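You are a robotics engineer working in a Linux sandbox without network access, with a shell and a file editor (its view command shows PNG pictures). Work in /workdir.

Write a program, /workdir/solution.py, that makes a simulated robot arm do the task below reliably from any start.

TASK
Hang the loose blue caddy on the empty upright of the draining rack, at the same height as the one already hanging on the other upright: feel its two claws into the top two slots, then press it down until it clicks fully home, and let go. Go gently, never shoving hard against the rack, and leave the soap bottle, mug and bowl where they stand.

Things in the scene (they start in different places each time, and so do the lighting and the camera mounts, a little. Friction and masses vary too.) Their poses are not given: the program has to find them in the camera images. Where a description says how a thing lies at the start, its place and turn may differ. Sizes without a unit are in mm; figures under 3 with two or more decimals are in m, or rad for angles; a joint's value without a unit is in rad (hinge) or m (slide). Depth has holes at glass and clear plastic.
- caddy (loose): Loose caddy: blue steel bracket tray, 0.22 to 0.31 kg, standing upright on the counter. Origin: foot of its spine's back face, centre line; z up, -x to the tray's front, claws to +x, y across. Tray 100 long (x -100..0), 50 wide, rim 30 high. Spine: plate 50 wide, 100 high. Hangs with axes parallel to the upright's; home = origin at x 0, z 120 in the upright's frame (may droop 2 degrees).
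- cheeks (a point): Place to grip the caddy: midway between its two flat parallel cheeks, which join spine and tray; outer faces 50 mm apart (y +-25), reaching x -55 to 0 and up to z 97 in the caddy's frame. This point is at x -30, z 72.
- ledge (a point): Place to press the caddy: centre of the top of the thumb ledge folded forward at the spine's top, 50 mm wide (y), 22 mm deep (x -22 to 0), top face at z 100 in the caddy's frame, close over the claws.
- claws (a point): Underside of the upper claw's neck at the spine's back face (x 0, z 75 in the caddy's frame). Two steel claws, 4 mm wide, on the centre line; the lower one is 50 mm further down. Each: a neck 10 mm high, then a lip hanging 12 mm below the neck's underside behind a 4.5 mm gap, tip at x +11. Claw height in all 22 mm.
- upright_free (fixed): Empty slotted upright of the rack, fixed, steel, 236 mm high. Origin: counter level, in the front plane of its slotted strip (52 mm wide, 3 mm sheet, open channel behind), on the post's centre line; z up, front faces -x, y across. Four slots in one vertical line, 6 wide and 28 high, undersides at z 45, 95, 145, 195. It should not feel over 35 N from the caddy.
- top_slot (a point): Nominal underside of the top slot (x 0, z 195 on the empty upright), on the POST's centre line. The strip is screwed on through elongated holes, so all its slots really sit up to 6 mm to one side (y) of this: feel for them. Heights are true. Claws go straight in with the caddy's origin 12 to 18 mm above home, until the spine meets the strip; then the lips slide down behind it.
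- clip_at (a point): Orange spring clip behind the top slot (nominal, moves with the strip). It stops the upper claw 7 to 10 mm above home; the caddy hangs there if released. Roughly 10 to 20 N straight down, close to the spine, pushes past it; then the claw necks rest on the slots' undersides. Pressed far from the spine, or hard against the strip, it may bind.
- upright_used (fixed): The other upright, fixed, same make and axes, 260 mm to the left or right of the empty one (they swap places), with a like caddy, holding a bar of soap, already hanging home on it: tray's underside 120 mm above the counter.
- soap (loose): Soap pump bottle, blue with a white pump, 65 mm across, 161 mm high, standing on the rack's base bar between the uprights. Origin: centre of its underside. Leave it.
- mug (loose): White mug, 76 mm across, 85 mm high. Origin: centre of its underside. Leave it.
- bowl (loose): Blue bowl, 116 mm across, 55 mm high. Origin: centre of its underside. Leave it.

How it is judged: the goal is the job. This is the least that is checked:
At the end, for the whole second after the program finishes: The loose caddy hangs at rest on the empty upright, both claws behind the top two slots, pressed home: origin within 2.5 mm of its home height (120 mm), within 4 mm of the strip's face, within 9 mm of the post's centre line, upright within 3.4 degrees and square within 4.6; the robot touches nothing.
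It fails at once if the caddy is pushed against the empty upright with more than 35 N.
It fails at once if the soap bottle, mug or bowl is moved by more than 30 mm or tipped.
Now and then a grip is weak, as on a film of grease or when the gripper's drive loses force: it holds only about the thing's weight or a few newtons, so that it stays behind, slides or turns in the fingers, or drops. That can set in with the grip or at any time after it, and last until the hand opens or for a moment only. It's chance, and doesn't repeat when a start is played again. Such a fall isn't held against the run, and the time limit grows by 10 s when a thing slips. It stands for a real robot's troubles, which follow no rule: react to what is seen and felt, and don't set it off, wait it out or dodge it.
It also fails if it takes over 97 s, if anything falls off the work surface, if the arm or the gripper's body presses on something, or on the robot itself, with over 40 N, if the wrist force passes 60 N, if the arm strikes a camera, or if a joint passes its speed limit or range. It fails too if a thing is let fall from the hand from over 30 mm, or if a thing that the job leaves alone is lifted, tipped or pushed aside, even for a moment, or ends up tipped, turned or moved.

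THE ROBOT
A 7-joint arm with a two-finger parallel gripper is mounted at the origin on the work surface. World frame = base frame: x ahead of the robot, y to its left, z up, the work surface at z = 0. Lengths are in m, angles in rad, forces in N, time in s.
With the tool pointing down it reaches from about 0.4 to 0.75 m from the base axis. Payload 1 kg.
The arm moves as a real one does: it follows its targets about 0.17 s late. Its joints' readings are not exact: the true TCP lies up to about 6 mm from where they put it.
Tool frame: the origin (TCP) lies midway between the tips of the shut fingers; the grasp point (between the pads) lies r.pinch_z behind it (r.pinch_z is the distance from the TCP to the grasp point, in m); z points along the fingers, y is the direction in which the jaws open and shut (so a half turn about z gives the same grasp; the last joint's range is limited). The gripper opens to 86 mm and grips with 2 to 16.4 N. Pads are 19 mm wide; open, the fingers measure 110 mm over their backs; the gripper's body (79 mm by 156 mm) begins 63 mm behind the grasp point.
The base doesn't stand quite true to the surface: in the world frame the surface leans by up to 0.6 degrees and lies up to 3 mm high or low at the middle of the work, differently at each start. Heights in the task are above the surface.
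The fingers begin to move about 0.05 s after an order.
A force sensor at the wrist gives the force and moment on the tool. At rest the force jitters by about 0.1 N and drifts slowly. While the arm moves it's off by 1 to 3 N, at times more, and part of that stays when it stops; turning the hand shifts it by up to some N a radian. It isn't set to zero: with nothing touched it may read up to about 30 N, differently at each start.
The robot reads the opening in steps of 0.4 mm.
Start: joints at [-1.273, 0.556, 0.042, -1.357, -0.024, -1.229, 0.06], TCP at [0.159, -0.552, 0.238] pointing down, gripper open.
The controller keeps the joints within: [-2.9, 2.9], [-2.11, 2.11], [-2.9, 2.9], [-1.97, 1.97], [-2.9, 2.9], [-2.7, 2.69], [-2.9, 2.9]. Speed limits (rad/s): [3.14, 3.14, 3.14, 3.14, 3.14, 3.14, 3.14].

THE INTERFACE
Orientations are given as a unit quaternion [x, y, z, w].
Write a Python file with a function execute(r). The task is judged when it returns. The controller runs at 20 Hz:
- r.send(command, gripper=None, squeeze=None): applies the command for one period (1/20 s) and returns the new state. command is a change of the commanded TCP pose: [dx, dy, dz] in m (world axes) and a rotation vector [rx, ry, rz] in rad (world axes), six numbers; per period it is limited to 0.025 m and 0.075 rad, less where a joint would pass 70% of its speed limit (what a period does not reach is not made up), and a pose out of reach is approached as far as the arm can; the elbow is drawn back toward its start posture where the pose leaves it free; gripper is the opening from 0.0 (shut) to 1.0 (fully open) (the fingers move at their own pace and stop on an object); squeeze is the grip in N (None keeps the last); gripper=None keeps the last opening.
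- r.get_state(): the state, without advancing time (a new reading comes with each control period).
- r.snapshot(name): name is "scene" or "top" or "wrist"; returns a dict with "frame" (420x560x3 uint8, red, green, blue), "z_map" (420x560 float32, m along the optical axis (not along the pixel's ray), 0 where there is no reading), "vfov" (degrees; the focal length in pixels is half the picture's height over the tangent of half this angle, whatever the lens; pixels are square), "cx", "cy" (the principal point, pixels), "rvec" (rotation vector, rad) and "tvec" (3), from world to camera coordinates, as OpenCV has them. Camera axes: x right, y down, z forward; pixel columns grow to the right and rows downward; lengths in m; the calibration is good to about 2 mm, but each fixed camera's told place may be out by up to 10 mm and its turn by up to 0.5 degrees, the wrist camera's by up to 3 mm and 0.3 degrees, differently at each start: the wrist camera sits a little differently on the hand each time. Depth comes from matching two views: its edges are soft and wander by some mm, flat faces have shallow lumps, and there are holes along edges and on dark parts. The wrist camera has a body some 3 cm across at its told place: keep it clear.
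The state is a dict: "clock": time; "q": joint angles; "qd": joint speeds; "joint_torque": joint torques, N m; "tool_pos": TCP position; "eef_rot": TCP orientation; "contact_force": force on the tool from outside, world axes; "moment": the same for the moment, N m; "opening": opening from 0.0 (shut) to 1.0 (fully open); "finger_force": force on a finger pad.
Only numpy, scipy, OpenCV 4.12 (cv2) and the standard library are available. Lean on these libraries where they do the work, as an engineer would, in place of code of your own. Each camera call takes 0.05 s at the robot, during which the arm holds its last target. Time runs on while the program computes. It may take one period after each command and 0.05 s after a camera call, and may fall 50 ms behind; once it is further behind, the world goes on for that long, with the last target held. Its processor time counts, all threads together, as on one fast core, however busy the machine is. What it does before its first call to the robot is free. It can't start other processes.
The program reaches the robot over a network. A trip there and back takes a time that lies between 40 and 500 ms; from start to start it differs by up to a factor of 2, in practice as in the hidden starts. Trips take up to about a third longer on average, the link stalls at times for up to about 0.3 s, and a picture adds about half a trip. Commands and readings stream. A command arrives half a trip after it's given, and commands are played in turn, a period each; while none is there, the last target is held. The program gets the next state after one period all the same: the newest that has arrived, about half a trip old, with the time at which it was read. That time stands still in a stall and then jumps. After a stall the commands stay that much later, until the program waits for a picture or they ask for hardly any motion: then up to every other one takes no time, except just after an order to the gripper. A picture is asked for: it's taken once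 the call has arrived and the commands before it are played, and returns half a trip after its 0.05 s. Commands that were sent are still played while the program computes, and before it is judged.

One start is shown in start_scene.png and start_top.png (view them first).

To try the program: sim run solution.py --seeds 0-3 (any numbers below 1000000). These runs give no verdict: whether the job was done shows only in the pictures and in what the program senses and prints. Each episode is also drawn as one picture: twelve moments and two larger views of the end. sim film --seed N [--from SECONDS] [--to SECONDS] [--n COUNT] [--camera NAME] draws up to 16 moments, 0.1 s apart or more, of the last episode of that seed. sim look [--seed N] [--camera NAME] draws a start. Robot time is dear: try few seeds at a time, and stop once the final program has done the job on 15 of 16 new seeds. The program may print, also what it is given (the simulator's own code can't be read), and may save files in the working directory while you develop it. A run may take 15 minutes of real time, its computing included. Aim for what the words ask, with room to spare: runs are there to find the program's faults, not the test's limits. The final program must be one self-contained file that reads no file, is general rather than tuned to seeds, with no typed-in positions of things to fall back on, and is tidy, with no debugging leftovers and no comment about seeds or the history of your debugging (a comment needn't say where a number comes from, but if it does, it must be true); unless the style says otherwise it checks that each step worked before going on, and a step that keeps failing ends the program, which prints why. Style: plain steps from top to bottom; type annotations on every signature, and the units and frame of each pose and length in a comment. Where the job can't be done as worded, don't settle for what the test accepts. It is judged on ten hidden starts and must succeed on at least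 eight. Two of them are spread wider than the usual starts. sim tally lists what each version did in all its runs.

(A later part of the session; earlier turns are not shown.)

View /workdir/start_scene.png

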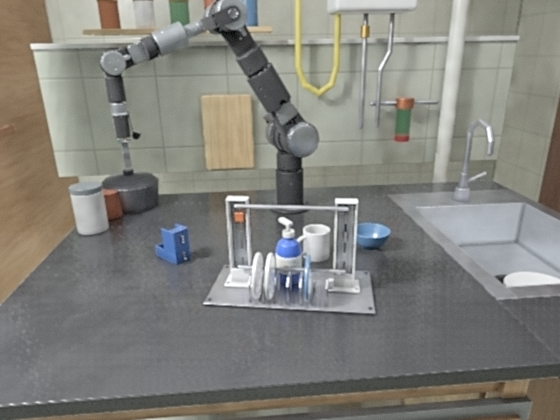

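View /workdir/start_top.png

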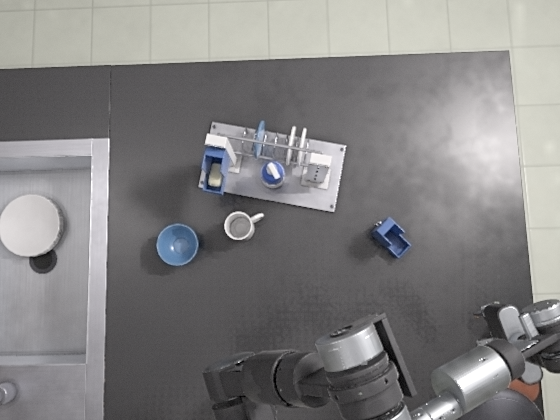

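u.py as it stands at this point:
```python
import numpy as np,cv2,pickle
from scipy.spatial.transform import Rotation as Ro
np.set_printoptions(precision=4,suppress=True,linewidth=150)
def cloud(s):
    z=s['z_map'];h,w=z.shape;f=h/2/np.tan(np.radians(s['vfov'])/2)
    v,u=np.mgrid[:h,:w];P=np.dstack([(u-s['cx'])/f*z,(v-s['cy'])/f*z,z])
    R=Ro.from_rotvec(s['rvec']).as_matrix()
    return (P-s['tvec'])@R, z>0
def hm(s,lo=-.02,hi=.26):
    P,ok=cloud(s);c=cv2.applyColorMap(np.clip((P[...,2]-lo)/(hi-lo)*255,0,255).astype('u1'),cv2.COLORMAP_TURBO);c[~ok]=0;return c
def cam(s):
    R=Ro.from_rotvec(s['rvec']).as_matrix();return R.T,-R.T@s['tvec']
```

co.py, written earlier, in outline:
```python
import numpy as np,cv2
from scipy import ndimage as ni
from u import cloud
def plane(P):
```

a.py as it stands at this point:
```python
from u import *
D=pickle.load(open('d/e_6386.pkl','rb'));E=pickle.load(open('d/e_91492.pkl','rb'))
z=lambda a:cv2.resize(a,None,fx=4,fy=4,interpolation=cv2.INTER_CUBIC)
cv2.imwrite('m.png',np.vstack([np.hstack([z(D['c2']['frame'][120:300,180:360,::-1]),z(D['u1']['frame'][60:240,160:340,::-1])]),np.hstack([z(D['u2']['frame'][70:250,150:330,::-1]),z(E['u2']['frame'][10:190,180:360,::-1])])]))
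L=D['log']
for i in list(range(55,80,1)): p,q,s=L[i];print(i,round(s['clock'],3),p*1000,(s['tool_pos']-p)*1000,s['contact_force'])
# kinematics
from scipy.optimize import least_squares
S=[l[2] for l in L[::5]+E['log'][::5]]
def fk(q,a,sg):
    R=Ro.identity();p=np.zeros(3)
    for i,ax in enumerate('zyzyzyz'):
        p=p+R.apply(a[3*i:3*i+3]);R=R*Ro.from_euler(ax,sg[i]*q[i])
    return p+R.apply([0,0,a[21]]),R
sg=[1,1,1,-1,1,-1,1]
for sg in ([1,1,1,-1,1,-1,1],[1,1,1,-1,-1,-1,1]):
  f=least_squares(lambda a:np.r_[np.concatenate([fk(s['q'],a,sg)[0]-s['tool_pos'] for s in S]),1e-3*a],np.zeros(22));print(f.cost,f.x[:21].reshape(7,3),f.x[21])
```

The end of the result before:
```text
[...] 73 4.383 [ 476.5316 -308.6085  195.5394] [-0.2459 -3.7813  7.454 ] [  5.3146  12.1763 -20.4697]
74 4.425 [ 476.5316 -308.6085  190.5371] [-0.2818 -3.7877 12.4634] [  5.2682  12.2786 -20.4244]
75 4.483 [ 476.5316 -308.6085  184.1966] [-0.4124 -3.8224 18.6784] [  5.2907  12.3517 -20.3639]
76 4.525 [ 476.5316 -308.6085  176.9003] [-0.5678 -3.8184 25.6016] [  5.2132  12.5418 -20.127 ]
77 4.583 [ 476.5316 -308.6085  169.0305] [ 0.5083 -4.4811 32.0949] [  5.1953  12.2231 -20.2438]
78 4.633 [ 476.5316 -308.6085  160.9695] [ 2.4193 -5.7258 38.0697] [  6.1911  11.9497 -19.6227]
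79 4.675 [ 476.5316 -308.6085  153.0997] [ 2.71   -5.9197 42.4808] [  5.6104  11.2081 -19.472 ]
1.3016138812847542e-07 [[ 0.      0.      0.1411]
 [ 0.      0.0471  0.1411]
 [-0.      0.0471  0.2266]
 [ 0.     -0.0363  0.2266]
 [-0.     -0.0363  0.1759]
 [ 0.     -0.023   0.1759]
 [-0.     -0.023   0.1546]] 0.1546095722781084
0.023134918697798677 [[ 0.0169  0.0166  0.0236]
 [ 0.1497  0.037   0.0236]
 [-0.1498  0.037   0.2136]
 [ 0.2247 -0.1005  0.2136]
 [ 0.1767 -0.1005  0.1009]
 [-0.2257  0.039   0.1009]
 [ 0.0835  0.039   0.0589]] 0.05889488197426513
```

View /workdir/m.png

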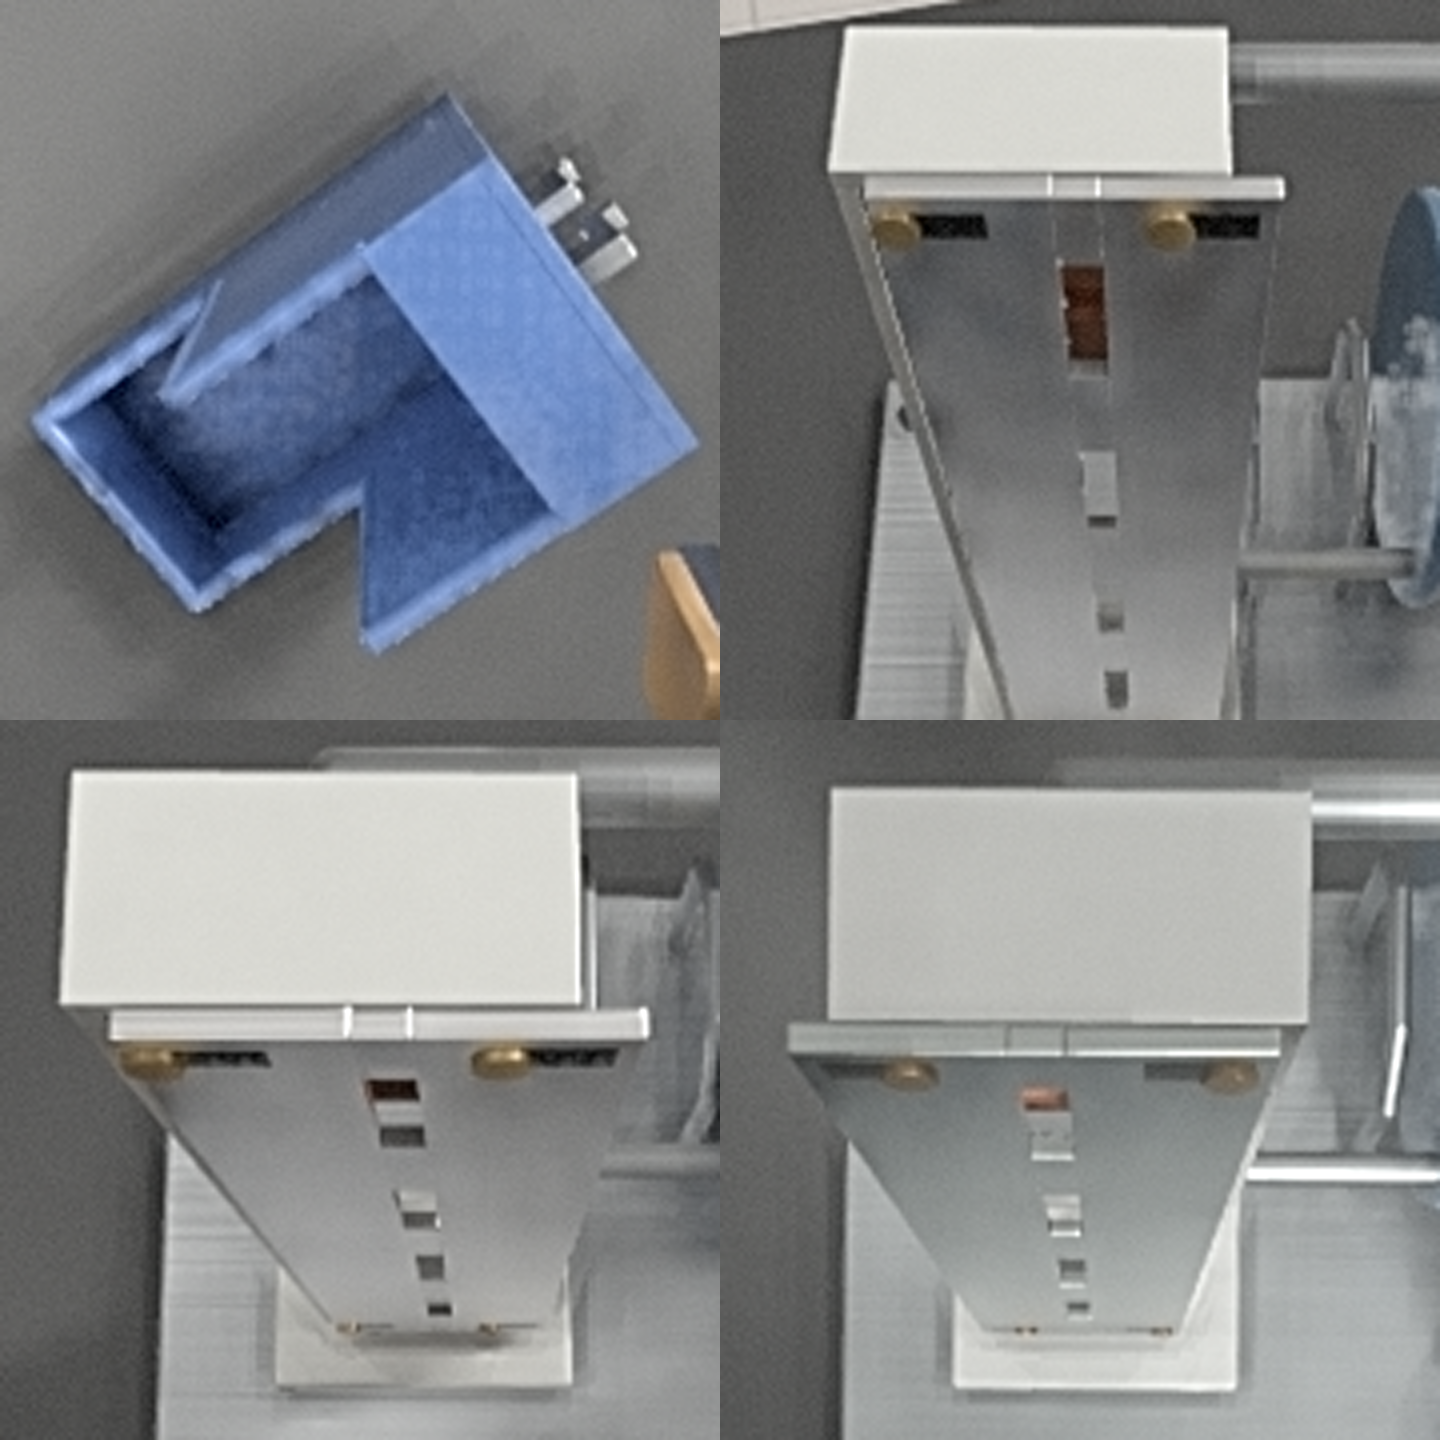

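```bash
cd /workdir; cat > a.py <<'E'
from u import *
from co import plane
ims=[]
for n in (6386,91492):
  D=pickle.load(open(f'd/e_{n}.pkl','rb'));u,yaw,c,cy=D['co'];print('coarse',u,yaw)
  for k in ('c1','c2','u0','u1','u2','u3'):
    s=D[k];P,ok=cloud(s);hsv=cv2.cvtColor(s['frame'],cv2.COLOR_RGB2HSV)
    Q=P[ok&(np.abs(P[...,2])<.02)][::7];pl=plane(Q)
    A=np.c_[Q[:,:2],np.ones(len(Q))];e=Q[:,2]-A@pl
    for t in (.002,.0015,.0015):
        kk=np.abs(e)<t;pl=np.linalg.lstsq(A[kk],Q[kk,2],rcond=None)[0];e=Q[:,2]-A@pl
    print(k,'plane',pl[:2],pl@np.r_[u[:2] if k[0]=='u' else c,1],kk.mean(),e[kk].std())
    if k[0]=='c':
        H=P[...,2]-P[...,:2]@pl[:2]-pl[2];print('  ledge',np.median(H[ok&(H>.095)&(H<.11)&(hsv[...,1]>90)]));continue
    nz=np.r_[-pl[:2],1];nz/=np.linalg.norm(nz);X=np.array([np.cos(yaw),np.sin(yaw),0]);X-=nz*(X@nz);R=np.c_[X,np.cross(nz,X),nz]
    o=np.r_[u[:2],pl@np.r_[u[:2],1]];L=(P[ok]-o)@R
    T=L[(np.abs(L[:,0])<.035)&(np.abs(L[:,1])<.05)&(L[:,2]>.225)&(L[:,2]<.245)];zt=np.median(T[:,2])
    F=L[(np.abs(L[:,0]+.012)<.025)&(np.abs(L[:,1])<.05)&(L[:,2]>.12)&(L[:,2]<.22)]
    T=T[np.abs(T[:,2]-zt)<.0015]
    print('  top',zt,zt+o[2],np.percentile(T[:,:2],[1,50,99],axis=0).T.ravel()*1000)
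    if len(F)<300:continue
    A=np.c_[F[:,1],F[:,2]-.2,np.ones(len(F))];e=F[:,0]-np.median(F[:,0])
    for t in (.003,.001,.0007):
        kk=np.abs(e)<t;f=np.linalg.lstsq(A[kk],F[kk,0],rcond=None)[0];e=F[:,0]-A@f
    print('  face',f,e[kk].std(),np.percentile(F[kk,1],[1,99]),np.mean(np.percentile(F[kk,1],[2,98])))
    y,z=np.meshgrid(np.arange(.045,-.045,-.00025),np.arange(.245,.09,-.00025))
    W=np.dstack([f[0]*y+f[1]*(z-.2)+f[2],y,z])@R.T+o
    Rc,pc=cam(s);C=(W-pc)@Rc;fo=210/np.tan(np.radians(s['vfov'])/2)
    im=cv2.remap(s['frame'],(C[...,0]/C[...,2]*fo+s['cx']).astype('f4'),(C[...,1]/C[...,2]*fo+s['cy']).astype('f4'),cv2.INTER_LINEAR);ims.append(im[...,::-1])
    g=cv2.GaussianBlur(im.astype('f4'),(0,0),1);ed=np.abs(np.gradient(g,axis=1)).sum(2)
    rows=((z[:,0]>.197)&(z[:,0]<.222))|((z[:,0]>.147)&(z[:,0]<.172));pr=ed[rows].mean(0);sc=np.sqrt(pr[:-24]*pr[24:]);i=np.argmax(sc)
    orr=np.clip(g[...,0]-g[...,1]-10,0,None)[(z[:,0]>.197)&(z[:,0]<.222)].mean(0)
    print('  slot',y[0,i+12],sc.max(),np.median(sc),'orange',orr@y[0]/orr.sum(),'cam',(pc-o)@R)
cv2.imwrite('m.png',np.vstack([np.hstack(ims[:3]),np.hstack(ims[3:6])]))
E
python3 a.py
```

View /workdir/m.png

```text
coarse [0.6566 0.1551 0.2329] -0.2214393099597022
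c1 plane [0.0065 0.0066] 0.002564820965051222 0.8583606791268369 0.0006663328013087857
  ledge 0.09990207258482678
c2 plane [0.0063 0.0066] 0.0026759984339288006 0.8993017009847807 0.0006376920540381818
  ledge 0.0999455684715298
u0 plane [0.0049 0.0129] 0.005092357899710469 0.7294224430325323 0.0007095430883528526
  top 0.23593985230443523 0.2410322102041457 [-14.9765  -2.0335  11.9335 -17.3564   6.0101  29.774 ]
  face [-0.0063 -0.0003 -0.015 ] 0.0003378139957232532 [-0.0232  0.0269] 0.0018475443044577832
  slot 0.0009999999999999593 25.744541 2.093791 orange 0.0011346130836642184 cam [-0.1055 -0.0095  0.438 ]
u1 plane [0.0014 0.0132] 0.003928060978523294 0.6934841141626279 0.0006920680472633147
  top 0.23589236805994207 0.23982042903846537 [-17.0499  -5.003   10.2183 -17.5915   6.8     30.7005]
  face [-0.0131  0.0018 -0.0166] 0.00035400588461843754 [-0.0227  0.027 ] 0.0021032468685515896
  slot 0.0012499999999999595 27.965445 2.68394 orange 0.0011777284342517787 cam [-0.1309 -0.01    0.3661]
u2 plane [0.0046 0.0129] 0.0049121182772141544 0.7512894244374458 0.0006722486222319508
  top 0.235986735570033 0.24089885384724716 [-15.4352  -2.7613  11.243  -18.5799   5.6549  30.0261]
  face [-0.0154  0.0031 -0.0155] 0.0002921285414462629 [-0.024   0.0257] 0.0008610057662453638
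  slot 0.0004999999999999588 30.938225 2.3208957 orange 0.0017057102710292633 cam [-0.0602 -0.0095  0.3589]
u3 plane [0.006  0.0117] 0.005491226272946398 0.7150657229524773 0.0006542042585404911
  top 0.235948726768494 0.2414399530414404 [-13.6137  -0.2497  11.9511 -18.9081   5.3344  29.4956]
coarse [0.5107 0.2471 0.2324] 0.2029937831261095
c1 plane [-0.0037 -0.0016] 0.00041150215795592786 0.8772667821414685 0.0006657568057839288
  ledge 0.10023269289108076
c2 plane [-0.0037 -0.0017] 0.0005609731164311659 0.9090485074626866 0.0006354293463241273
  ledge 0.1001126887789667
u0 plane [-0.0054  0.005 ] -0.00011088074721566244 0.6888950276243094 0.0007033140697924149
  top 0.236068097855539 0.23595721710832335 [ -5.799    7.1318  21.0377 -30.2446  -7.5776  16.5007]
  face [ 0.0093  0.0031 -0.0056] 0.0003363771780790902 [-0.0283  0.0207] -0.003800865280864778
  slot -0.03200000000000007 36.50605 2.5690954 orange -0.003175082022309502 cam [-0.1098 -0.012   0.4423]
u1 plane [-0.0047  0.0018] 0.00010782100503449769 0.6327202543142597 0.0006879060378267599
  top 0.23612930539353305 0.23623712639856756 [ -5.9195   6.4505  20.9823 -32.9036  -8.6275  15.3921]
  face [ 0.0028  0.0011 -0.0054] 0.00035419565939860307 [-0.0307  0.0188] -0.005914098944241787
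  slot -0.03425000000000007 39.75492 2.053568 orange -0.005462985211114445 cam [-0.1243 -0.013   0.3882]
u2 plane [-0.0038  0.0015] 0.000306681678389487 0.6283708686750512 0.0006715433245825635
  top 0.23606818726005852 0.236374868938448 [ -5.402    7.7681  21.3174 -32.8635  -8.6468  15.4571]
  face [ 0.0102 -0.0001 -0.0054] 0.00031165079613862867 [-0.0305  0.0193] -0.005557017741074408
  slot -0.005750000000000047 14.834554 2.053989 orange -0.005251796381515613 cam [-0.054  -0.0135  0.3757]
u3 plane [-0.0042  0.0028] 0.0002473820408723359 0.7519020678891923 0.0006742181824529321
  top 0.23638871052384566 0.236636092564718 [ -4.5278   9.4813  21.1463 -32.4615  -8.3259  15.7985]
```

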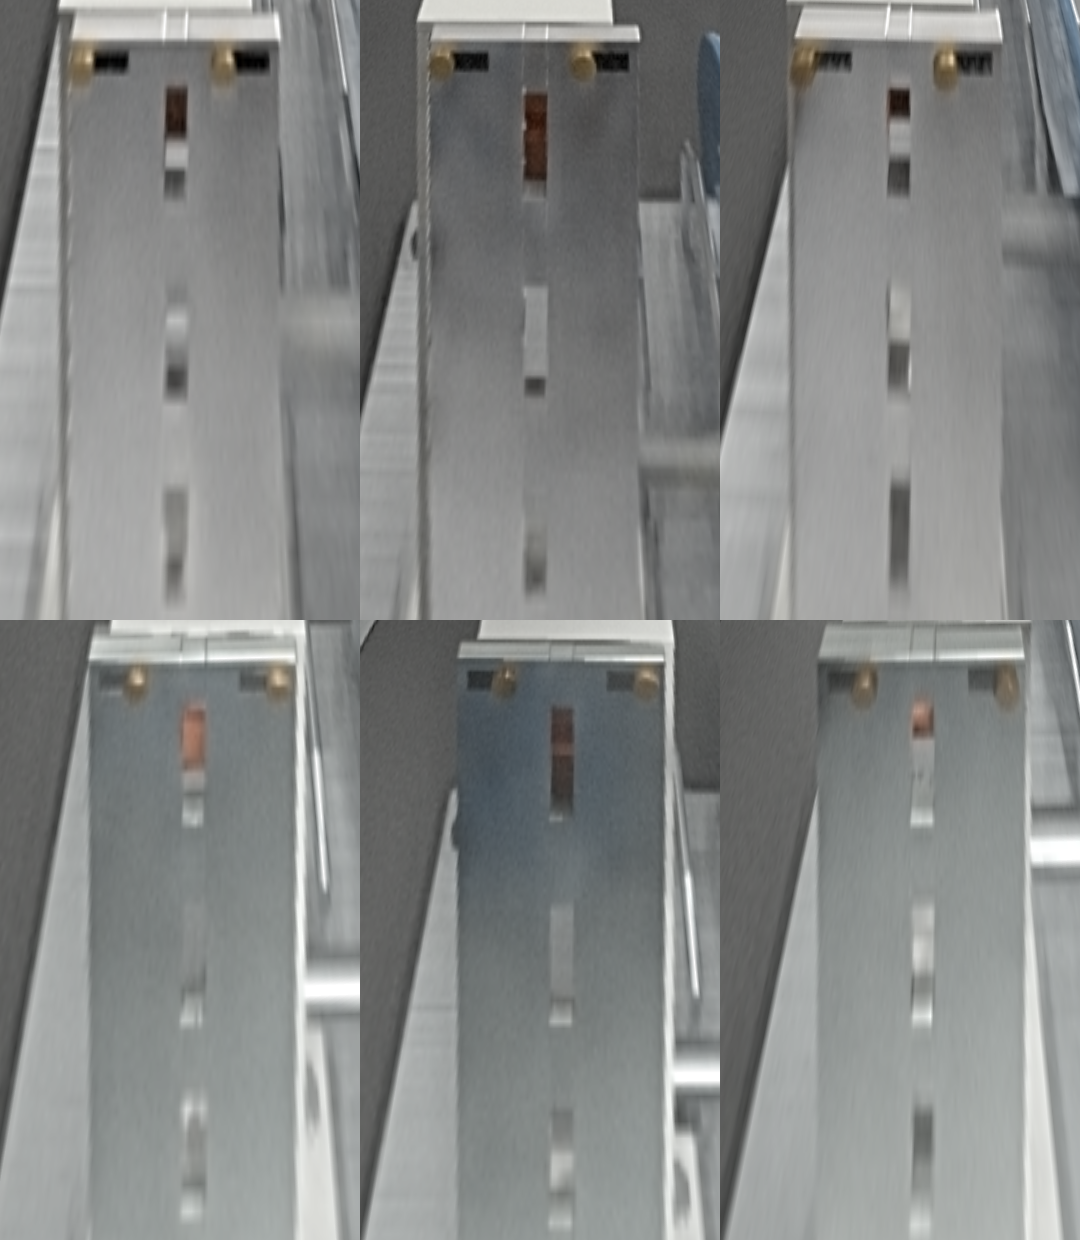

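```bash
cd /workdir; cat > base.py <<'E'
from __future__ import annotations

from dataclasses import dataclass
from typing import Any, Callable

import cv2
import numpy as np
from scipy import ndimage
from scipy.optimize import least_squares
from scipy.spatial.transform import Rotation

Array = np.ndarray
PERIOD = 0.05
UP = np.array([0.0, 0.0, 1.0])
CADDY_BOXES = np.array([
    [[-0.100, -0.025, 0.000], [0.000, 0.025, 0.003]],
    [[-0.100, -0.025, 0.000], [-0.097, 0.025, 0.030]],
    [[-0.100, -0.025, 0.000], [0.000, -0.022, 0.030]],
    [[-0.100, 0.022, 0.000], [0.000, 0.025, 0.030]],
    [[-0.055, -0.025, 0.000], [0.000, -0.022, 0.097]],
    [[-0.055, 0.022, 0.000], [0.000, 0.025, 0.097]],
    [[-0.003, -0.025, 0.000], [0.000, 0.025, 0.100]],
    [[-0.022, -0.025, 0.097], [0.000, 0.025, 0.100]]])

def pose(xyz=(0,0,0), rotvec=(0,0,0)):
    m=np.eye(4); m[:3,:3]=Rotation.from_rotvec(rotvec).as_matrix(); m[:3,3]=xyz; return m
inv=np.linalg.inv
def apply(m,p): return np.asarray(p)@m[:3,:3].T+m[:3,3]
def turn(m): return Rotation.from_matrix(m[:3,:3]).as_rotvec()
DOWN=pose(rotvec=(np.pi,0,0))
class Shot:
    def __init__(s,raw):
        s.rgb=raw['frame'];z=raw['z_map'];h,w=z.shape;f=h/2/np.tan(np.radians(raw['vfov'])/2)
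        s.K=np.array([[f,0,raw['cx']],[0,f,raw['cy']],[0,0,1]]);s.camera=inv(pose(raw['tvec'],raw['rvec']))
        v,u=np.mgrid[:h,:w];s.points=apply(s.camera,np.dstack([(u-raw['cx'])/f*z,(v-raw['cy'])/f*z,z]));s.valid=z>0;s.z=z
        s.blue=cv2.inRange(cv2.cvtColor(s.rgb,cv2.COLOR_RGB2HSV),(100,80,15),(128,255,255))>0
def dist(p):
    c=CADDY_BOXES.mean(1);h=(CADDY_BOXES[:,1]-CADDY_BOXES[:,0])/2
    d=np.abs(p[:,None]-c)-h
    return (np.linalg.norm(np.maximum(d,0),axis=2)+np.minimum(d.max(2),0)).min(1)
def cpoints(s,g,reach=.025):
    m=ndimage.binary_erosion(s.blue,np.ones((3,3)))&s.valid
    P=s.points[m];P=P[::max(1,len(P)//3000)];P=P[dist(apply(inv(g),P))<reach]
    return P[::max(1,len(P)//1000)]
def fit(s,g,free=(0,1,2,3,4,5)):
    P=apply(inv(g),cpoints(s,g));free=list(free);C=pose((-.03,0,.072))
    def mv(x):
        v=np.zeros(6);v[free]=x;return C@pose(v[:3],v[3:]*20)@inv(C)
    x=np.zeros(len(free))
    for sc in(.003,.0007):
        x=least_squares(lambda x:dist(apply(inv(mv(x)),P)),x,loss='cauchy',f_scale=sc,x_scale=.005,max_nfev=15,xtol=1e-3,ftol=1e-4).x
    return g@mv(x),(np.abs(dist(apply(inv(mv(x)),P)))<.0015).mean()
E
cat > probe.py <<'E'
import numpy as np, pickle, sys
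sys.path.insert(0,'/workdir')
from scipy.spatial.transform import Rotation as Ro
from co import coarse
from base import *
def ori(yaw,t=0): return Ro.from_euler('z',yaw)*Ro.from_euler('y',-t)*Ro.from_euler('x',np.pi)
def execute(r):
    D={'top':r.snapshot('top')};LOG=[];s=r.get_state()
    C={'p':s['tool_pos'].copy(),'R':Ro.from_quat(s['eef_rot'])}
    def step(p,R,**k):
        s=r.send(np.r_[p-C['p'],(R*C['R'].inv()).as_rotvec()],**k);C['p']=p;C['R']=R;LOG.append((p,R.as_quat(),s));return s
    def move(p,R,v=.25,w=1.):
        p0,R0=C['p'],C['R'];rv=(R*R0.inv()).as_rotvec();n=int(max(np.linalg.norm(p-p0)/v,np.linalg.norm(rv)/w,.4)*1.5*20)+1
        for i in range(1,n+1):
            a=i/n;a=a*a*(3-2*a);step(p0+(p-p0)*a,Ro.from_rotvec(rv*a)*R0)
    def wait(n,**k):
        for i in range(n):s=step(C['p'],C['R'],**k)
        return s
    def snap(n):
        wait(12)
        D[n]=r.snapshot('wrist');s=r.get_state();D[n]['s']=s;D[n]['i']=len(LOG)
        print(n,len(LOG),round(s['clock'],2),np.round(s['q'],2),np.round((s['tool_pos']-C['p'])*1000,1),np.round((Ro.from_quat(s['eef_rot'])*C['R'].inv()).as_rotvec(),4),np.round(s['contact_force'],1),s['opening'],s['finger_force'])
        C['p']=s['tool_pos'].copy();C['R']=Ro.from_quat(s['eef_rot'])
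    u,yaw,(c,cy)=coarse(D['top']);D['co']=(u,yaw,c,cy)
    rad=np.arctan2(c[1],c[0]);cy=rad+(cy-rad+np.pi)%(2*np.pi)-np.pi
    move(np.r_[c,.2],ori(rad));snap('c1')
    g=pose([*c,0],[0,0,cy])@pose([.05,0,0]);g,q=fit(Shot(D['c1']),g);print(g,q)
    cy=cy+(np.arctan2(g[1,0],g[0,0])-cy+np.pi)%(2*np.pi)-np.pi
    p=apply(g,[-.03,0,.0605])
    move(p+[0,0,.1],ori((cy+rad)/2));move(p+[0,0,.07],ori(cy));snap('c2')
    if abs((C['R']*ori(cy).inv()).magnitude())<.05:
        move(p+[0,0,.07],ori(cy));move(p,ori(cy),.1);snap('c3');wait(20,gripper=0.,squeeze=16.4);snap('g')
        move(p+[0,0,.03],ori(cy),.1);snap('l')
        move(p+[0,0,.004],ori(cy),.1);s0=wait(12)
        for i in range(80):
            s=step(C['p']-[0,0,.00015],C['R'])
            if s['contact_force'][2]-s0['contact_force'][2]>8:break
        snap('t');wait(20,gripper=1.);move(p+[0,0,.06],ori(cy),.1);wait(20,gripper=0.);move(apply(g,[-.012,0,.112]),ori(cy));snap('p')
        move(apply(g,[-.012,0,.106]),ori(cy));s0=wait(12)
        for i in range(120):
            s=step(C['p']-[0,0,.00015],C['R'])
            if s['contact_force'][2]-s0['contact_force'][2]>15:break
        snap('p2');move(p+[0,0,.06],ori(cy),.1)
    D['log']=LOG
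    n=int(D['top']['frame'].sum()%100000);print(n);pickle.dump(D,open('d/g_%d.pkl'%n,'wb'))
E
cat > a.py <<'E'
from u import *
from base import *
import time
for n in (6386,91492):
  D=pickle.load(open(f'd/e_{n}.pkl','rb'));u,yaw,c,cy=D['co']
  for k in('c1','c2'):
    t=time.time();g,q=fit(Shot(D[k]),pose([*c,0],[0,0,cy])@pose([.05,0,0]));print(g[:3,3],turn(g),q,time.time()-t)
E
python3 a.py && sim run probe.py --seeds 0-1
```

```text
[ 0.4814 -0.3616  0.0053] [ 0.0117 -0.001  -1.5147] 0.9313087490961678 0.3910970687866211
[ 0.4813 -0.3614  0.0056] [ 0.0053 -0.0063 -1.5047] 0.9348214285714286 0.23999762535095215
[ 0.443  -0.2868  0.0007] [0.0038 0.0064 2.513 ] 0.9411764705882353 0.2310047149658203
[ 0.4449 -0.2879  0.0008] [0.003  0.0049 2.5085] 0.9425287356321839 0.2548539638519287
seed 0: ran (29.02 s, 0.23 s of it while the program computed)
  peaks (forces smoothed over 0.04 s; joint_speed as a share of its limit): {'wrist_N': 22.58, 'joint_speed': 0.25}
  printed:
    c1 60 3.47 [-0.63  0.55  0.15 -1.47 -0.09 -1.12  0.11] [-0.3 -3.9  3. ] [-0.0069 -0.0059 -0.0008] [  5.4  12.1 -20.4] 0.9988543371522095 0.0
    [[ 0.0958  0.9954  0.0021  0.4817]
     [-0.9954  0.0958 -0.0052 -0.3618]
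     [-0.0054 -0.0016  1.      0.0053]
     [ 0.      0.      0.      1.    ]] 0.930416068866571
    c2 100 5.8 [-0.53  0.7  -0.05 -1.44  0.04 -1.01  0.88] [-0.1  0.7 -1.8] [ 0.0013  0.0024 -0.0001] [  6.7  12.2 -20.3] 0.9988543371522095 0.0
    c3 147 8.36 [-0.56  0.77 -0.01 -1.51  0.01 -0.86  0.9 ] [ 0.  -0.6  1.5] [-0.0011 -0.0024 -0.0001] [  6.5  12.  -20.1] 0.9988543371522095 0.0
    g 179 10.16 [-0.57  0.77 -0.   -1.51 -0.   -0.86  0.91] [-0.6 -0.  -0.3] [0.0009 0.0029 0.0001] [  3.8  14.  -11.1] 0.5875613747954173 16.194082349538803
    l 204 11.63 [-0.57  0.73  0.01 -1.5  -0.01 -0.91  0.91] [0.6 0.  0.5] [-0.0011 -0.003  -0.0001] [  6.1  12.  -23.2] 0.5875613747954173 16.22064560651779
    t 274 15.33 [-0.57  0.77  0.01 -1.51 -0.01 -0.86  0.92] [ 0.1 -0.2  2.2] [-0.0009  0.0002  0.0003] [  3.8  14.6 -11.2] 0.5875613747954173 16.2074576318264
    p 357 19.7 [-0.61  0.72  0.03 -1.44 -0.02 -0.98  0.9 ] [-0.   0.3 -2.1] [ 0.0008 -0.0003 -0.0001] [  6.5  12.4 -20.5] 0.004196866962824409 0.0
    p2 495 26.79 [-0.61  0.74  0.03 -1.45 -0.03 -0.95  0.91] [ 0.7 -1.9  6.1] [-0.0044 -0.0024  0.0002] [ 2.5 15.1 -0.1] 0.004196866962824409 10.004856273244513
    6386
seed 1: ran (30.69 s, 0.2 s of it while the program computed)
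  peaks (forces smoothed over 0.04 s; joint_speed as a share of its limit): {'wrist_N': 20.64, 'joint_speed': 0.29}
  printed:
    c1 61 3.47 [-0.62  0.54  0.15 -1.49 -0.09 -1.11  0.11] [-0.1 -3.8  3. ] [-0.0067 -0.0059 -0.0005] [  2.2 -10.7  -5.1] 0.9988543371522095 0.0
    [[-0.8058 -0.5921  0.0045  0.443 ]
     [ 0.5921 -0.8059  0.0006 -0.2863]
     [ 0.0033  0.0031  1.      0.0008]
     [ 0.      0.      0.      1.    ]] 0.9597069597069597
    c2 167 9.07 [-0.82  0.58  0.42 -1.68 -0.28 -0.95 -2.8 ] [-0.1 -0.  -0. ] [-0.0002  0.0001 -0.0005] [  0.5 -10.4  -5. ] 0.9988543371522095 0.0
    c3 214 11.63 [-0.79  0.68  0.38 -1.73 -0.34 -0.79 -2.75] [0.1 0.  0.1] [-0.0002 -0.0001  0.0003] [  0.9 -10.5  -5.1] 0.9988543371522095 0.0
    g 246 13.42 [-0.79  0.68  0.38 -1.73 -0.34 -0.79 -2.75] [-0.3 -0.3  0. ] [-0.0006  0.0007  0.0002] [  0.3 -10.6  -4.2] 0.583364507832593 16.28844916820526
    l 271 14.88 [-0.8   0.63  0.4  -1.71 -0.31 -0.86 -2.77] [ 0.2  0.4 -0.2] [ 0.0008 -0.0004 -0.0004] [  0.7 -10.3  -8. ] 0.583364507832593 16.307244300842285
    t 348 18.92 [-0.79  0.68  0.38 -1.73 -0.34 -0.79 -2.75] [-0.2 -0.5  1.6] [-0.001   0.0005 -0.0029] [-2.1 -8.8  2.8] 0.583364507832593 16.32793217897415
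    p 432 23.32 [-0.81  0.57  0.41 -1.76 -0.29 -0.87 -2.78] [ 0.4  0.6 -1.5] [ 0.0009 -0.0008  0.0032] [  0.9 -10.4  -5.1] 0.004196866962824409 0.0
    p2 535 28.64 [-0.8   0.59  0.4  -1.76 -0.3  -0.85 -2.77] [-0.2 -0.2  4. ] [-0.0025  0.002  -0.0004] [-3.5 -6.5 14.6] 0.004196866962824409 9.860948425061906
    91492
seed 0 drawn, picture: /workdir/pics/film_8_0.png
seed 1 drawn, picture: /workdir/pics/film_8_1.png
2 run
```

```bash
cd /workdir; cat > a.py <<'E'
from u import *
from base import *
rows=[]
for n in (6386,91492):
  D=pickle.load(open(f'd/g_{n}.pkl','rb'));L=D['log']
  rows.append(np.hstack([D[k]['frame'][...,::-1] for k in('c3','l','p')]));rows.append(np.hstack([hm(D[k],0,.16) for k in('c3','l','p')]))
  for k in ('c3','g','l','t'):
    s=D[k]['s'];T=pose(s['tool_pos'],Ro.from_quat(s['eef_rot']).as_rotvec());g0=T@DOWN@pose([.03,0,-.0605])
    g,q=fit(Shot(D[k]),g0);e=inv(g0)@g;print(k,apply(e,[-.03,0,.072])*1000,turn(e),q)
  for k in('c3','p'):
    s=D[k]['s'];T=pose(s['tool_pos'],Ro.from_quat(s['eef_rot']).as_rotvec());S=Shot(D[k]);P=apply(inv(T),S.points[S.valid&~ndimage.binary_dilation(S.blue,iterations=2)])
    for z0 in(-.025,-.02,-.015,-.01,-.006,-.003,0):
        Q=P[(P[:,2]>z0)&(P[:,2]<z0+.003)&(abs(P[:,0])<.02)&(abs(P[:,1])<.06)]
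        if len(Q)>5:print(k,z0,len(Q),np.percentile(Q[:,:2],[3,50,97],axis=0).T.ravel()*1000)
  i=D['p2']['i']
  for j in list(range(D['c3']['i'],D['c3']['i']+24,2))+list(range(i-70,i,2)):
    p,q,s=L[j];print(j,round(s['clock'],2),round(p[2]*1000,2),np.round(s['tool_pos']*1000,2),np.round(s['contact_force'],1),round(s['opening'],3),round(s['finger_force'],1))
cv2.imwrite('m.png',np.vstack(rows))
E
python3 a.py
```

View /workdir/m.png

```text
c3 [-28.8449  -2.1899  70.759 ] [ 0.0071  0.0041 -0.036 ] 0.9216269841269841
g [-28.7447  -0.7166  71.3038] [ 0.0026  0.0037 -0.0273] 0.9060631938514091
l [-30.1386   0.4687  71.2499] [ 0.0193 -0.002   0.0557] 0.8959044368600683
t [-30.2557   0.4567  71.2778] [0.0095 0.0025 0.0432] 0.9205128205128205
c3 -0.025 351 [-10.3851   5.0774   8.1307 -48.0488 -41.6081  49.2715]
c3 -0.02 315 [-15.8236   3.6471   8.1652 -49.3787 -41.8876  50.7475]
c3 -0.015 290 [-12.8692   4.8881   8.0613 -48.5002 -41.8091  50.1174]
c3 -0.01 231 [-11.0264   5.0576   8.5265 -48.4    -41.8711  50.3068]
c3 -0.006 136 [-12.8138   5.4731   8.3741 -49.3197 -41.9507  52.4496]
c3 -0.003 59 [-16.4183   2.3351   7.6051 -51.0815 -42.898   50.8304]
c3 0 34 [-17.5277   0.7283   7.0136 -51.8429  43.9416  52.4624]
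p -0.025 144 [-17.6143   7.3282   8.0774  -5.9415   1.6852   8.2101]
p -0.02 138 [ 6.1709  7.4125  8.2083 -6.8877  0.5723  7.6312]
p -0.015 107 [ 5.2683  7.5046  8.2676 -7.748   0.1954  7.829 ]
p -0.01 100 [ 6.3251  7.3313  8.1337 -7.001  -0.4372  6.9591]
p -0.006 67 [ 1.0407  7.0595  7.9091 -9.5924 -0.0244  6.3384]
p -0.003 22 [ -8.2719   5.789    7.2753 -14.59    -1.1066   4.5633]
p 0 14 [ -2.8928   4.7542   5.8703 -11.2303  -3.1634   2.6038]
147 8.41 67.46 [ 478.97 -332.88   67.42] [  6.4  12.1 -20. ] 0.999 0.0
149 8.51 67.46 [ 478.95 -332.86   67.38] [  6.5  12.3 -20.2] 0.999 0.0
151 8.6 67.46 [ 478.98 -332.85   67.35] [  6.5  12.1 -20.1] 0.869 0.0
153 8.71 67.46 [ 478.92 -332.81   67.23] [  6.5  12.  -20. ] 0.646 0.0
155 8.81 67.46 [ 478.28 -332.86   67.22] [  5.9  12.9 -18.3] 0.588 16.2
157 8.9 67.46 [ 478.32 -332.83   67.22] [  5.4  12.7 -18.2] 0.588 16.2
159 9.01 67.46 [ 478.31 -332.85   67.22] [  5.1  12.9 -17.8] 0.588 16.2
161 9.11 67.46 [ 478.31 -332.84   67.19] [  4.7  13.  -16.6] 0.588 16.2
163 9.2 67.46 [ 478.32 -332.84   67.18] [  4.6  13.1 -15.7] 0.588 16.2
165 9.31 67.46 [ 478.32 -332.85   67.18] [  4.3  13.2 -14.7] 0.588 16.2
167 9.41 67.46 [ 478.33 -332.86   67.19] [  4.2  13.5 -14.2] 0.588 16.2
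169 9.45 67.46 [ 478.32 -332.88   67.19] [  4.2  13.5 -14.1] 0.588 16.2
425 23.14 104.73 [ 480.71 -350.59  105.92] [  6.5  12.3 -20.2] 0.004 0.0
427 23.25 104.43 [ 480.66 -350.63  105.59] [  6.4  12.3 -20.1] 0.004 0.0
429 23.35 104.13 [ 480.7 -350.6  105.3] [  6.5  12.4 -20.2] 0.004 0.0
431 23.45 103.83 [ 480.66 -350.62  105.01] [  6.3  12.3 -20.1] 0.004 0.0
433 23.54 103.53 [ 480.68 -350.62  104.72] [  6.5  12.4 -20.1] 0.004 0.0
435 23.65 103.23 [ 480.71 -350.58  104.4 ] [  6.3  12.  -20.2] 0.004 0.0
437 23.75 102.93 [ 480.7 -350.6  104.1] [  6.2  12.2 -20.2] 0.004 0.0
439 23.81 102.63 [ 480.7  -350.59  103.92] [  6.5  12.2 -20.2] 0.004 0.0
441 23.93 102.33 [ 480.67 -350.6   103.54] [  6.6  12.1 -20.3] 0.004 0.0
443 24.05 102.03 [ 480.71 -350.56  103.19] [  6.4  12.3 -20.5] 0.004 0.0
445 24.06 101.73 [ 480.73 -350.57  103.18] [  6.4  12.2 -20.5] 0.004 0.0
447 24.06 101.43 [ 480.73 -350.57  103.18] [  6.4  12.2 -20.5] 0.004 0.0
449 24.35 101.13 [ 480.73 -350.55  102.31] [  6.6  12.1 -19.9] 0.004 0.2
451 24.45 100.83 [ 480.73 -350.56  102.27] [  6.4  12.1 -19.3] 0.004 0.5
453 24.5 100.53 [ 480.73 -350.57  102.27] [  6.2  12.3 -18.9] 0.004 0.7
455 24.65 100.23 [ 480.78 -350.61  102.24] [  5.6  13.  -16.8] 0.004 1.6
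457 24.74 99.93 [ 480.8  -350.66  102.23] [  5.3  13.  -15.1] 0.004 2.5
459 24.84 99.63 [ 480.82 -350.78  102.2 ] [  5.4  13.6 -13.5] 0.004 3.3
461 24.95 99.33 [ 480.87 -350.83  102.2 ] [  5.1  13.6 -12.7] 0.004 3.8
463 25.03 99.03 [ 480.93 -350.91  102.21] [  5.   13.8 -12. ] 0.004 4.1
465 25.14 98.73 [ 480.96 -351.    102.2 ] [  4.7  13.7 -11. ] 0.004 4.6
467 25.25 98.43 [ 481.   -351.09  102.2 ] [  4.6  13.8 -10.1] 0.004 5.0
469 25.35 98.13 [ 481.04 -351.17  102.21] [ 4.2 14.  -9.3] 0.004 5.5
471 25.43 97.83 [ 481.06 -351.24  102.22] [ 4.2 14.2 -8.8] 0.004 5.8
473 25.55 97.53 [ 481.1  -351.37  102.21] [ 4.  14.1 -7.5] 0.004 6.3
475 25.65 97.23 [ 481.18 -351.53  102.23] [ 4.  14.4 -6.7] 0.004 6.7
477 25.74 96.93 [ 481.19 -351.66  102.22] [ 3.9 14.7 -5.7] 0.004 7.1
479 25.78 96.63 [ 481.21 -351.69  102.24] [ 3.8 14.8 -5.4] 0.004 7.3
481 25.78 96.33 [ 481.21 -351.69  102.24] [ 3.8 14.8 -5.4] 0.004 7.3
483 26.03 96.18 [ 481.32 -351.96  102.26] [ 3.4 14.8 -3.1] 0.004 8.4
485 26.15 96.18 [ 481.36 -352.1   102.28] [ 3.2 14.8 -2.3] 0.004 8.8
487 26.25 96.18 [ 481.4  -352.19  102.27] [ 3.1 15.  -1.3] 0.004 9.3
489 26.34 96.18 [ 481.45 -352.29  102.27] [ 2.8 14.9 -0.8] 0.004 9.6
491 26.43 96.18 [ 481.49 -352.36  102.28] [ 2.7 15.1 -0.3] 0.004 9.9
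493 26.55 96.18 [ 481.5  -352.39  102.29] [ 2.6 15.  -0.2] 0.004 10.0
c3 [-29.8635   4.2959  72.3615] [ 0.0094  0.0037 -0.0022] 0.9084699453551912
g [-29.9814   2.4412  72.6534] [0.0216 0.0055 0.0013] 0.8647859922178989
l [-29.9009   2.2343  72.4634] [ 0.0201  0.0035 -0.0035] 0.875
t [-29.8155   2.2119  72.8731] [ 0.0103  0.0046 -0.0013] 0.8564453125
c3 -0.025 297 [-11.3422   6.5638   8.1089 -52.366  -44.4481  47.1498]
c3 -0.02 288 [-12.2461   6.2418   8.4395 -52.4898 -44.5784  46.3899]
c3 -0.015 233 [-12.7685   6.3714   8.4656 -50.4904  40.0415  47.6703]
c3 -0.01 162 [-14.8687   7.143    8.4173 -51.8464  -2.1296  48.3156]
c3 -0.006 123 [-12.29     7.209    8.2772 -53.6684  40.7085  49.366 ]
c3 -0.003 54 [-18.2306   6.7318   7.8453 -55.3209  40.9728  49.9756]
c3 0 17 [-15.1935   0.6331   6.7497 -52.6431  42.513   53.9499]
p -0.025 136 [ 4.7726  7.7338  8.4826 -9.6289 -2.419   4.9768]
p -0.02 134 [ 6.6259  7.7171  8.5581 -9.6045 -3.4188  4.7605]
p -0.015 115 [ 6.6387  7.8687  8.5792 -9.3794 -2.3041  4.7743]
p -0.01 99 [ 6.7346  7.6043  8.4387 -9.2312 -2.3456  4.2901]
p -0.006 78 [ 6.869   7.6183  8.3873 -9.6414 -2.5145  4.39  ]
p -0.003 37 [  6.1535   6.994    8.1423 -10.3398  -5.0802   3.4774]
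p 0 15 [  4.0982   5.5326   7.1857 -11.3318  -3.9408   2.364 ]
214 11.68 61.25 [ 467.52 -304.     61.22] [  0.9 -10.6  -5.3] 0.999 0.0
216 11.78 61.25 [ 467.52 -304.     61.23] [  1.  -10.4  -5.2] 0.999 0.0
218 11.88 61.25 [ 467.51 -303.97   61.19] [  0.9 -10.5  -5.2] 0.898 0.0
220 11.98 61.25 [ 467.49 -303.99   61.2 ] [  1.  -10.6  -5.3] 0.684 0.0
222 12.08 61.25 [ 467.05 -304.67   61.24] [  0.6 -10.3  -4.1] 0.583 16.3
224 12.18 61.25 [ 467.19 -304.38   61.25] [  0.2 -10.6  -3.8] 0.583 16.3
226 12.28 61.25 [ 467.21 -304.35   61.28] [  0.3 -11.   -4.5] 0.583 16.3
228 12.38 61.25 [ 467.19 -304.34   61.24] [  0.5 -10.8  -4.7] 0.583 16.3
230 12.48 61.25 [ 467.17 -304.39   61.26] [  0.4 -10.6  -4.2] 0.583 16.3
232 12.58 61.25 [ 467.19 -304.38   61.26] [  0.4 -10.5  -4.4] 0.583 16.3
234 12.68 61.25 [ 467.21 -304.36   61.29] [  0.5 -10.7  -4.2] 0.583 16.3
236 12.78 61.25 [ 467.2  -304.37   61.28] [  0.3 -10.6  -4.3] 0.583 16.3
465 25.02 105.38 [ 453.39 -293.35  106.24] [  0.9 -10.5  -5.1] 0.004 0.0
467 25.12 105.08 [ 453.16 -293.15  105.82] [  1.1 -10.3  -4.9] 0.004 0.0
469 25.22 104.78 [ 452.78 -293.42  105.44] [  0.9 -10.3  -5. ] 0.004 0.0
471 25.32 104.48 [ 452.87 -293.52  105.21] [  1.  -10.3  -4.8] 0.004 0.0
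473 25.41 104.18 [ 452.9  -293.55  104.94] [  0.9 -10.3  -5. ] 0.004 0.0
475 25.51 103.88 [ 452.93 -293.53  104.65] [  1.  -10.1  -5.2] 0.004 0.0
477 25.62 103.58 [ 453.16 -293.24  104.33] [  0.9 -10.2  -5.1] 0.004 0.0
479 25.72 103.28 [ 453.31 -293.07  104.06] [  1.  -10.3  -5.2] 0.004 0.0
481 25.82 102.98 [ 452.96 -293.4   103.74] [  0.7 -10.2  -5.1] 0.004 0.0
483 25.92 102.68 [ 452.9  -293.53  103.43] [  0.9 -10.2  -5.2] 0.004 0.0
485 26.01 102.38 [ 453.01 -293.43  103.17] [  1.  -10.2  -5.1] 0.004 0.0
487 26.12 102.08 [ 452.98 -293.5   102.85] [  0.9 -10.6  -5.3] 0.004 0.0
489 26.22 101.78 [ 453.08 -293.38  102.56] [  1.  -10.3  -5.2] 0.004 0.0
491 26.32 101.48 [ 453.18 -293.25  102.26] [  1.1 -10.4  -5.2] 0.004 0.0
493 26.41 101.18 [ 453.35 -293.06  101.98] [  0.8 -10.5  -5.4] 0.004 0.0
495 26.52 100.88 [ 452.83 -293.59  101.63] [  0.9 -10.5  -5.3] 0.004 0.0
497 26.62 100.58 [ 453.   -293.4   101.32] [  1.  -10.4  -5.4] 0.004 0.0
499 26.72 100.28 [ 452.93 -293.54  101.04] [  0.7 -10.5  -5.1] 0.004 0.0
501 26.8 99.98 [ 452.95 -293.54  101.03] [  0.3 -10.6  -4. ] 0.004 0.5
503 26.8 99.68 [ 452.95 -293.54  101.03] [  0.3 -10.6  -4. ] 0.004 0.5
505 27.02 99.38 [ 452.94 -293.55  100.98] [-0.5 -9.8 -0.3] 0.004 2.4
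507 27.12 99.08 [ 452.94 -293.54  100.95] [-0.6 -9.2  1.3] 0.004 3.2
509 27.22 98.78 [ 452.96 -293.56  100.95] [-0.8 -9.2  2.3] 0.004 3.7
511 27.32 98.48 [ 452.98 -293.53  100.94] [-1.1 -9.   3.5] 0.004 4.3
513 27.42 98.18 [ 452.95 -293.55  100.93] [-1.4 -8.8  4.6] 0.004 4.9
515 27.52 97.88 [ 452.95 -293.56  100.92] [-1.7 -8.6  5.9] 0.004 5.5
517 27.62 97.58 [ 452.95 -293.54  100.9 ] [-1.9 -8.1  7.2] 0.004 6.1
519 27.72 97.28 [ 452.95 -293.55  100.89] [-2.3 -7.7  8.3] 0.004 6.8
521 27.81 96.98 [ 452.97 -293.54  100.89] [-2.6 -7.4  9.6] 0.004 7.3
523 27.92 96.83 [ 452.97 -293.53  100.88] [-2.9 -7.2 10.8] 0.004 8.0
525 28.01 96.83 [ 452.96 -293.55  100.88] [-3.  -6.9 12. ] 0.004 8.6
527 28.12 96.83 [ 452.96 -293.55  100.85] [-3.3 -6.7 13.4] 0.004 9.2
529 28.22 96.83 [ 452.96 -293.57  100.86] [-3.6 -6.3 14.2] 0.004 9.7
531 28.31 96.83 [ 452.94 -293.56  100.84] [-3.7 -6.3 14.5] 0.004 9.8
533 28.4 96.83 [ 452.96 -293.56  100.85] [-3.5 -6.3 14.4] 0.004 9.8
```

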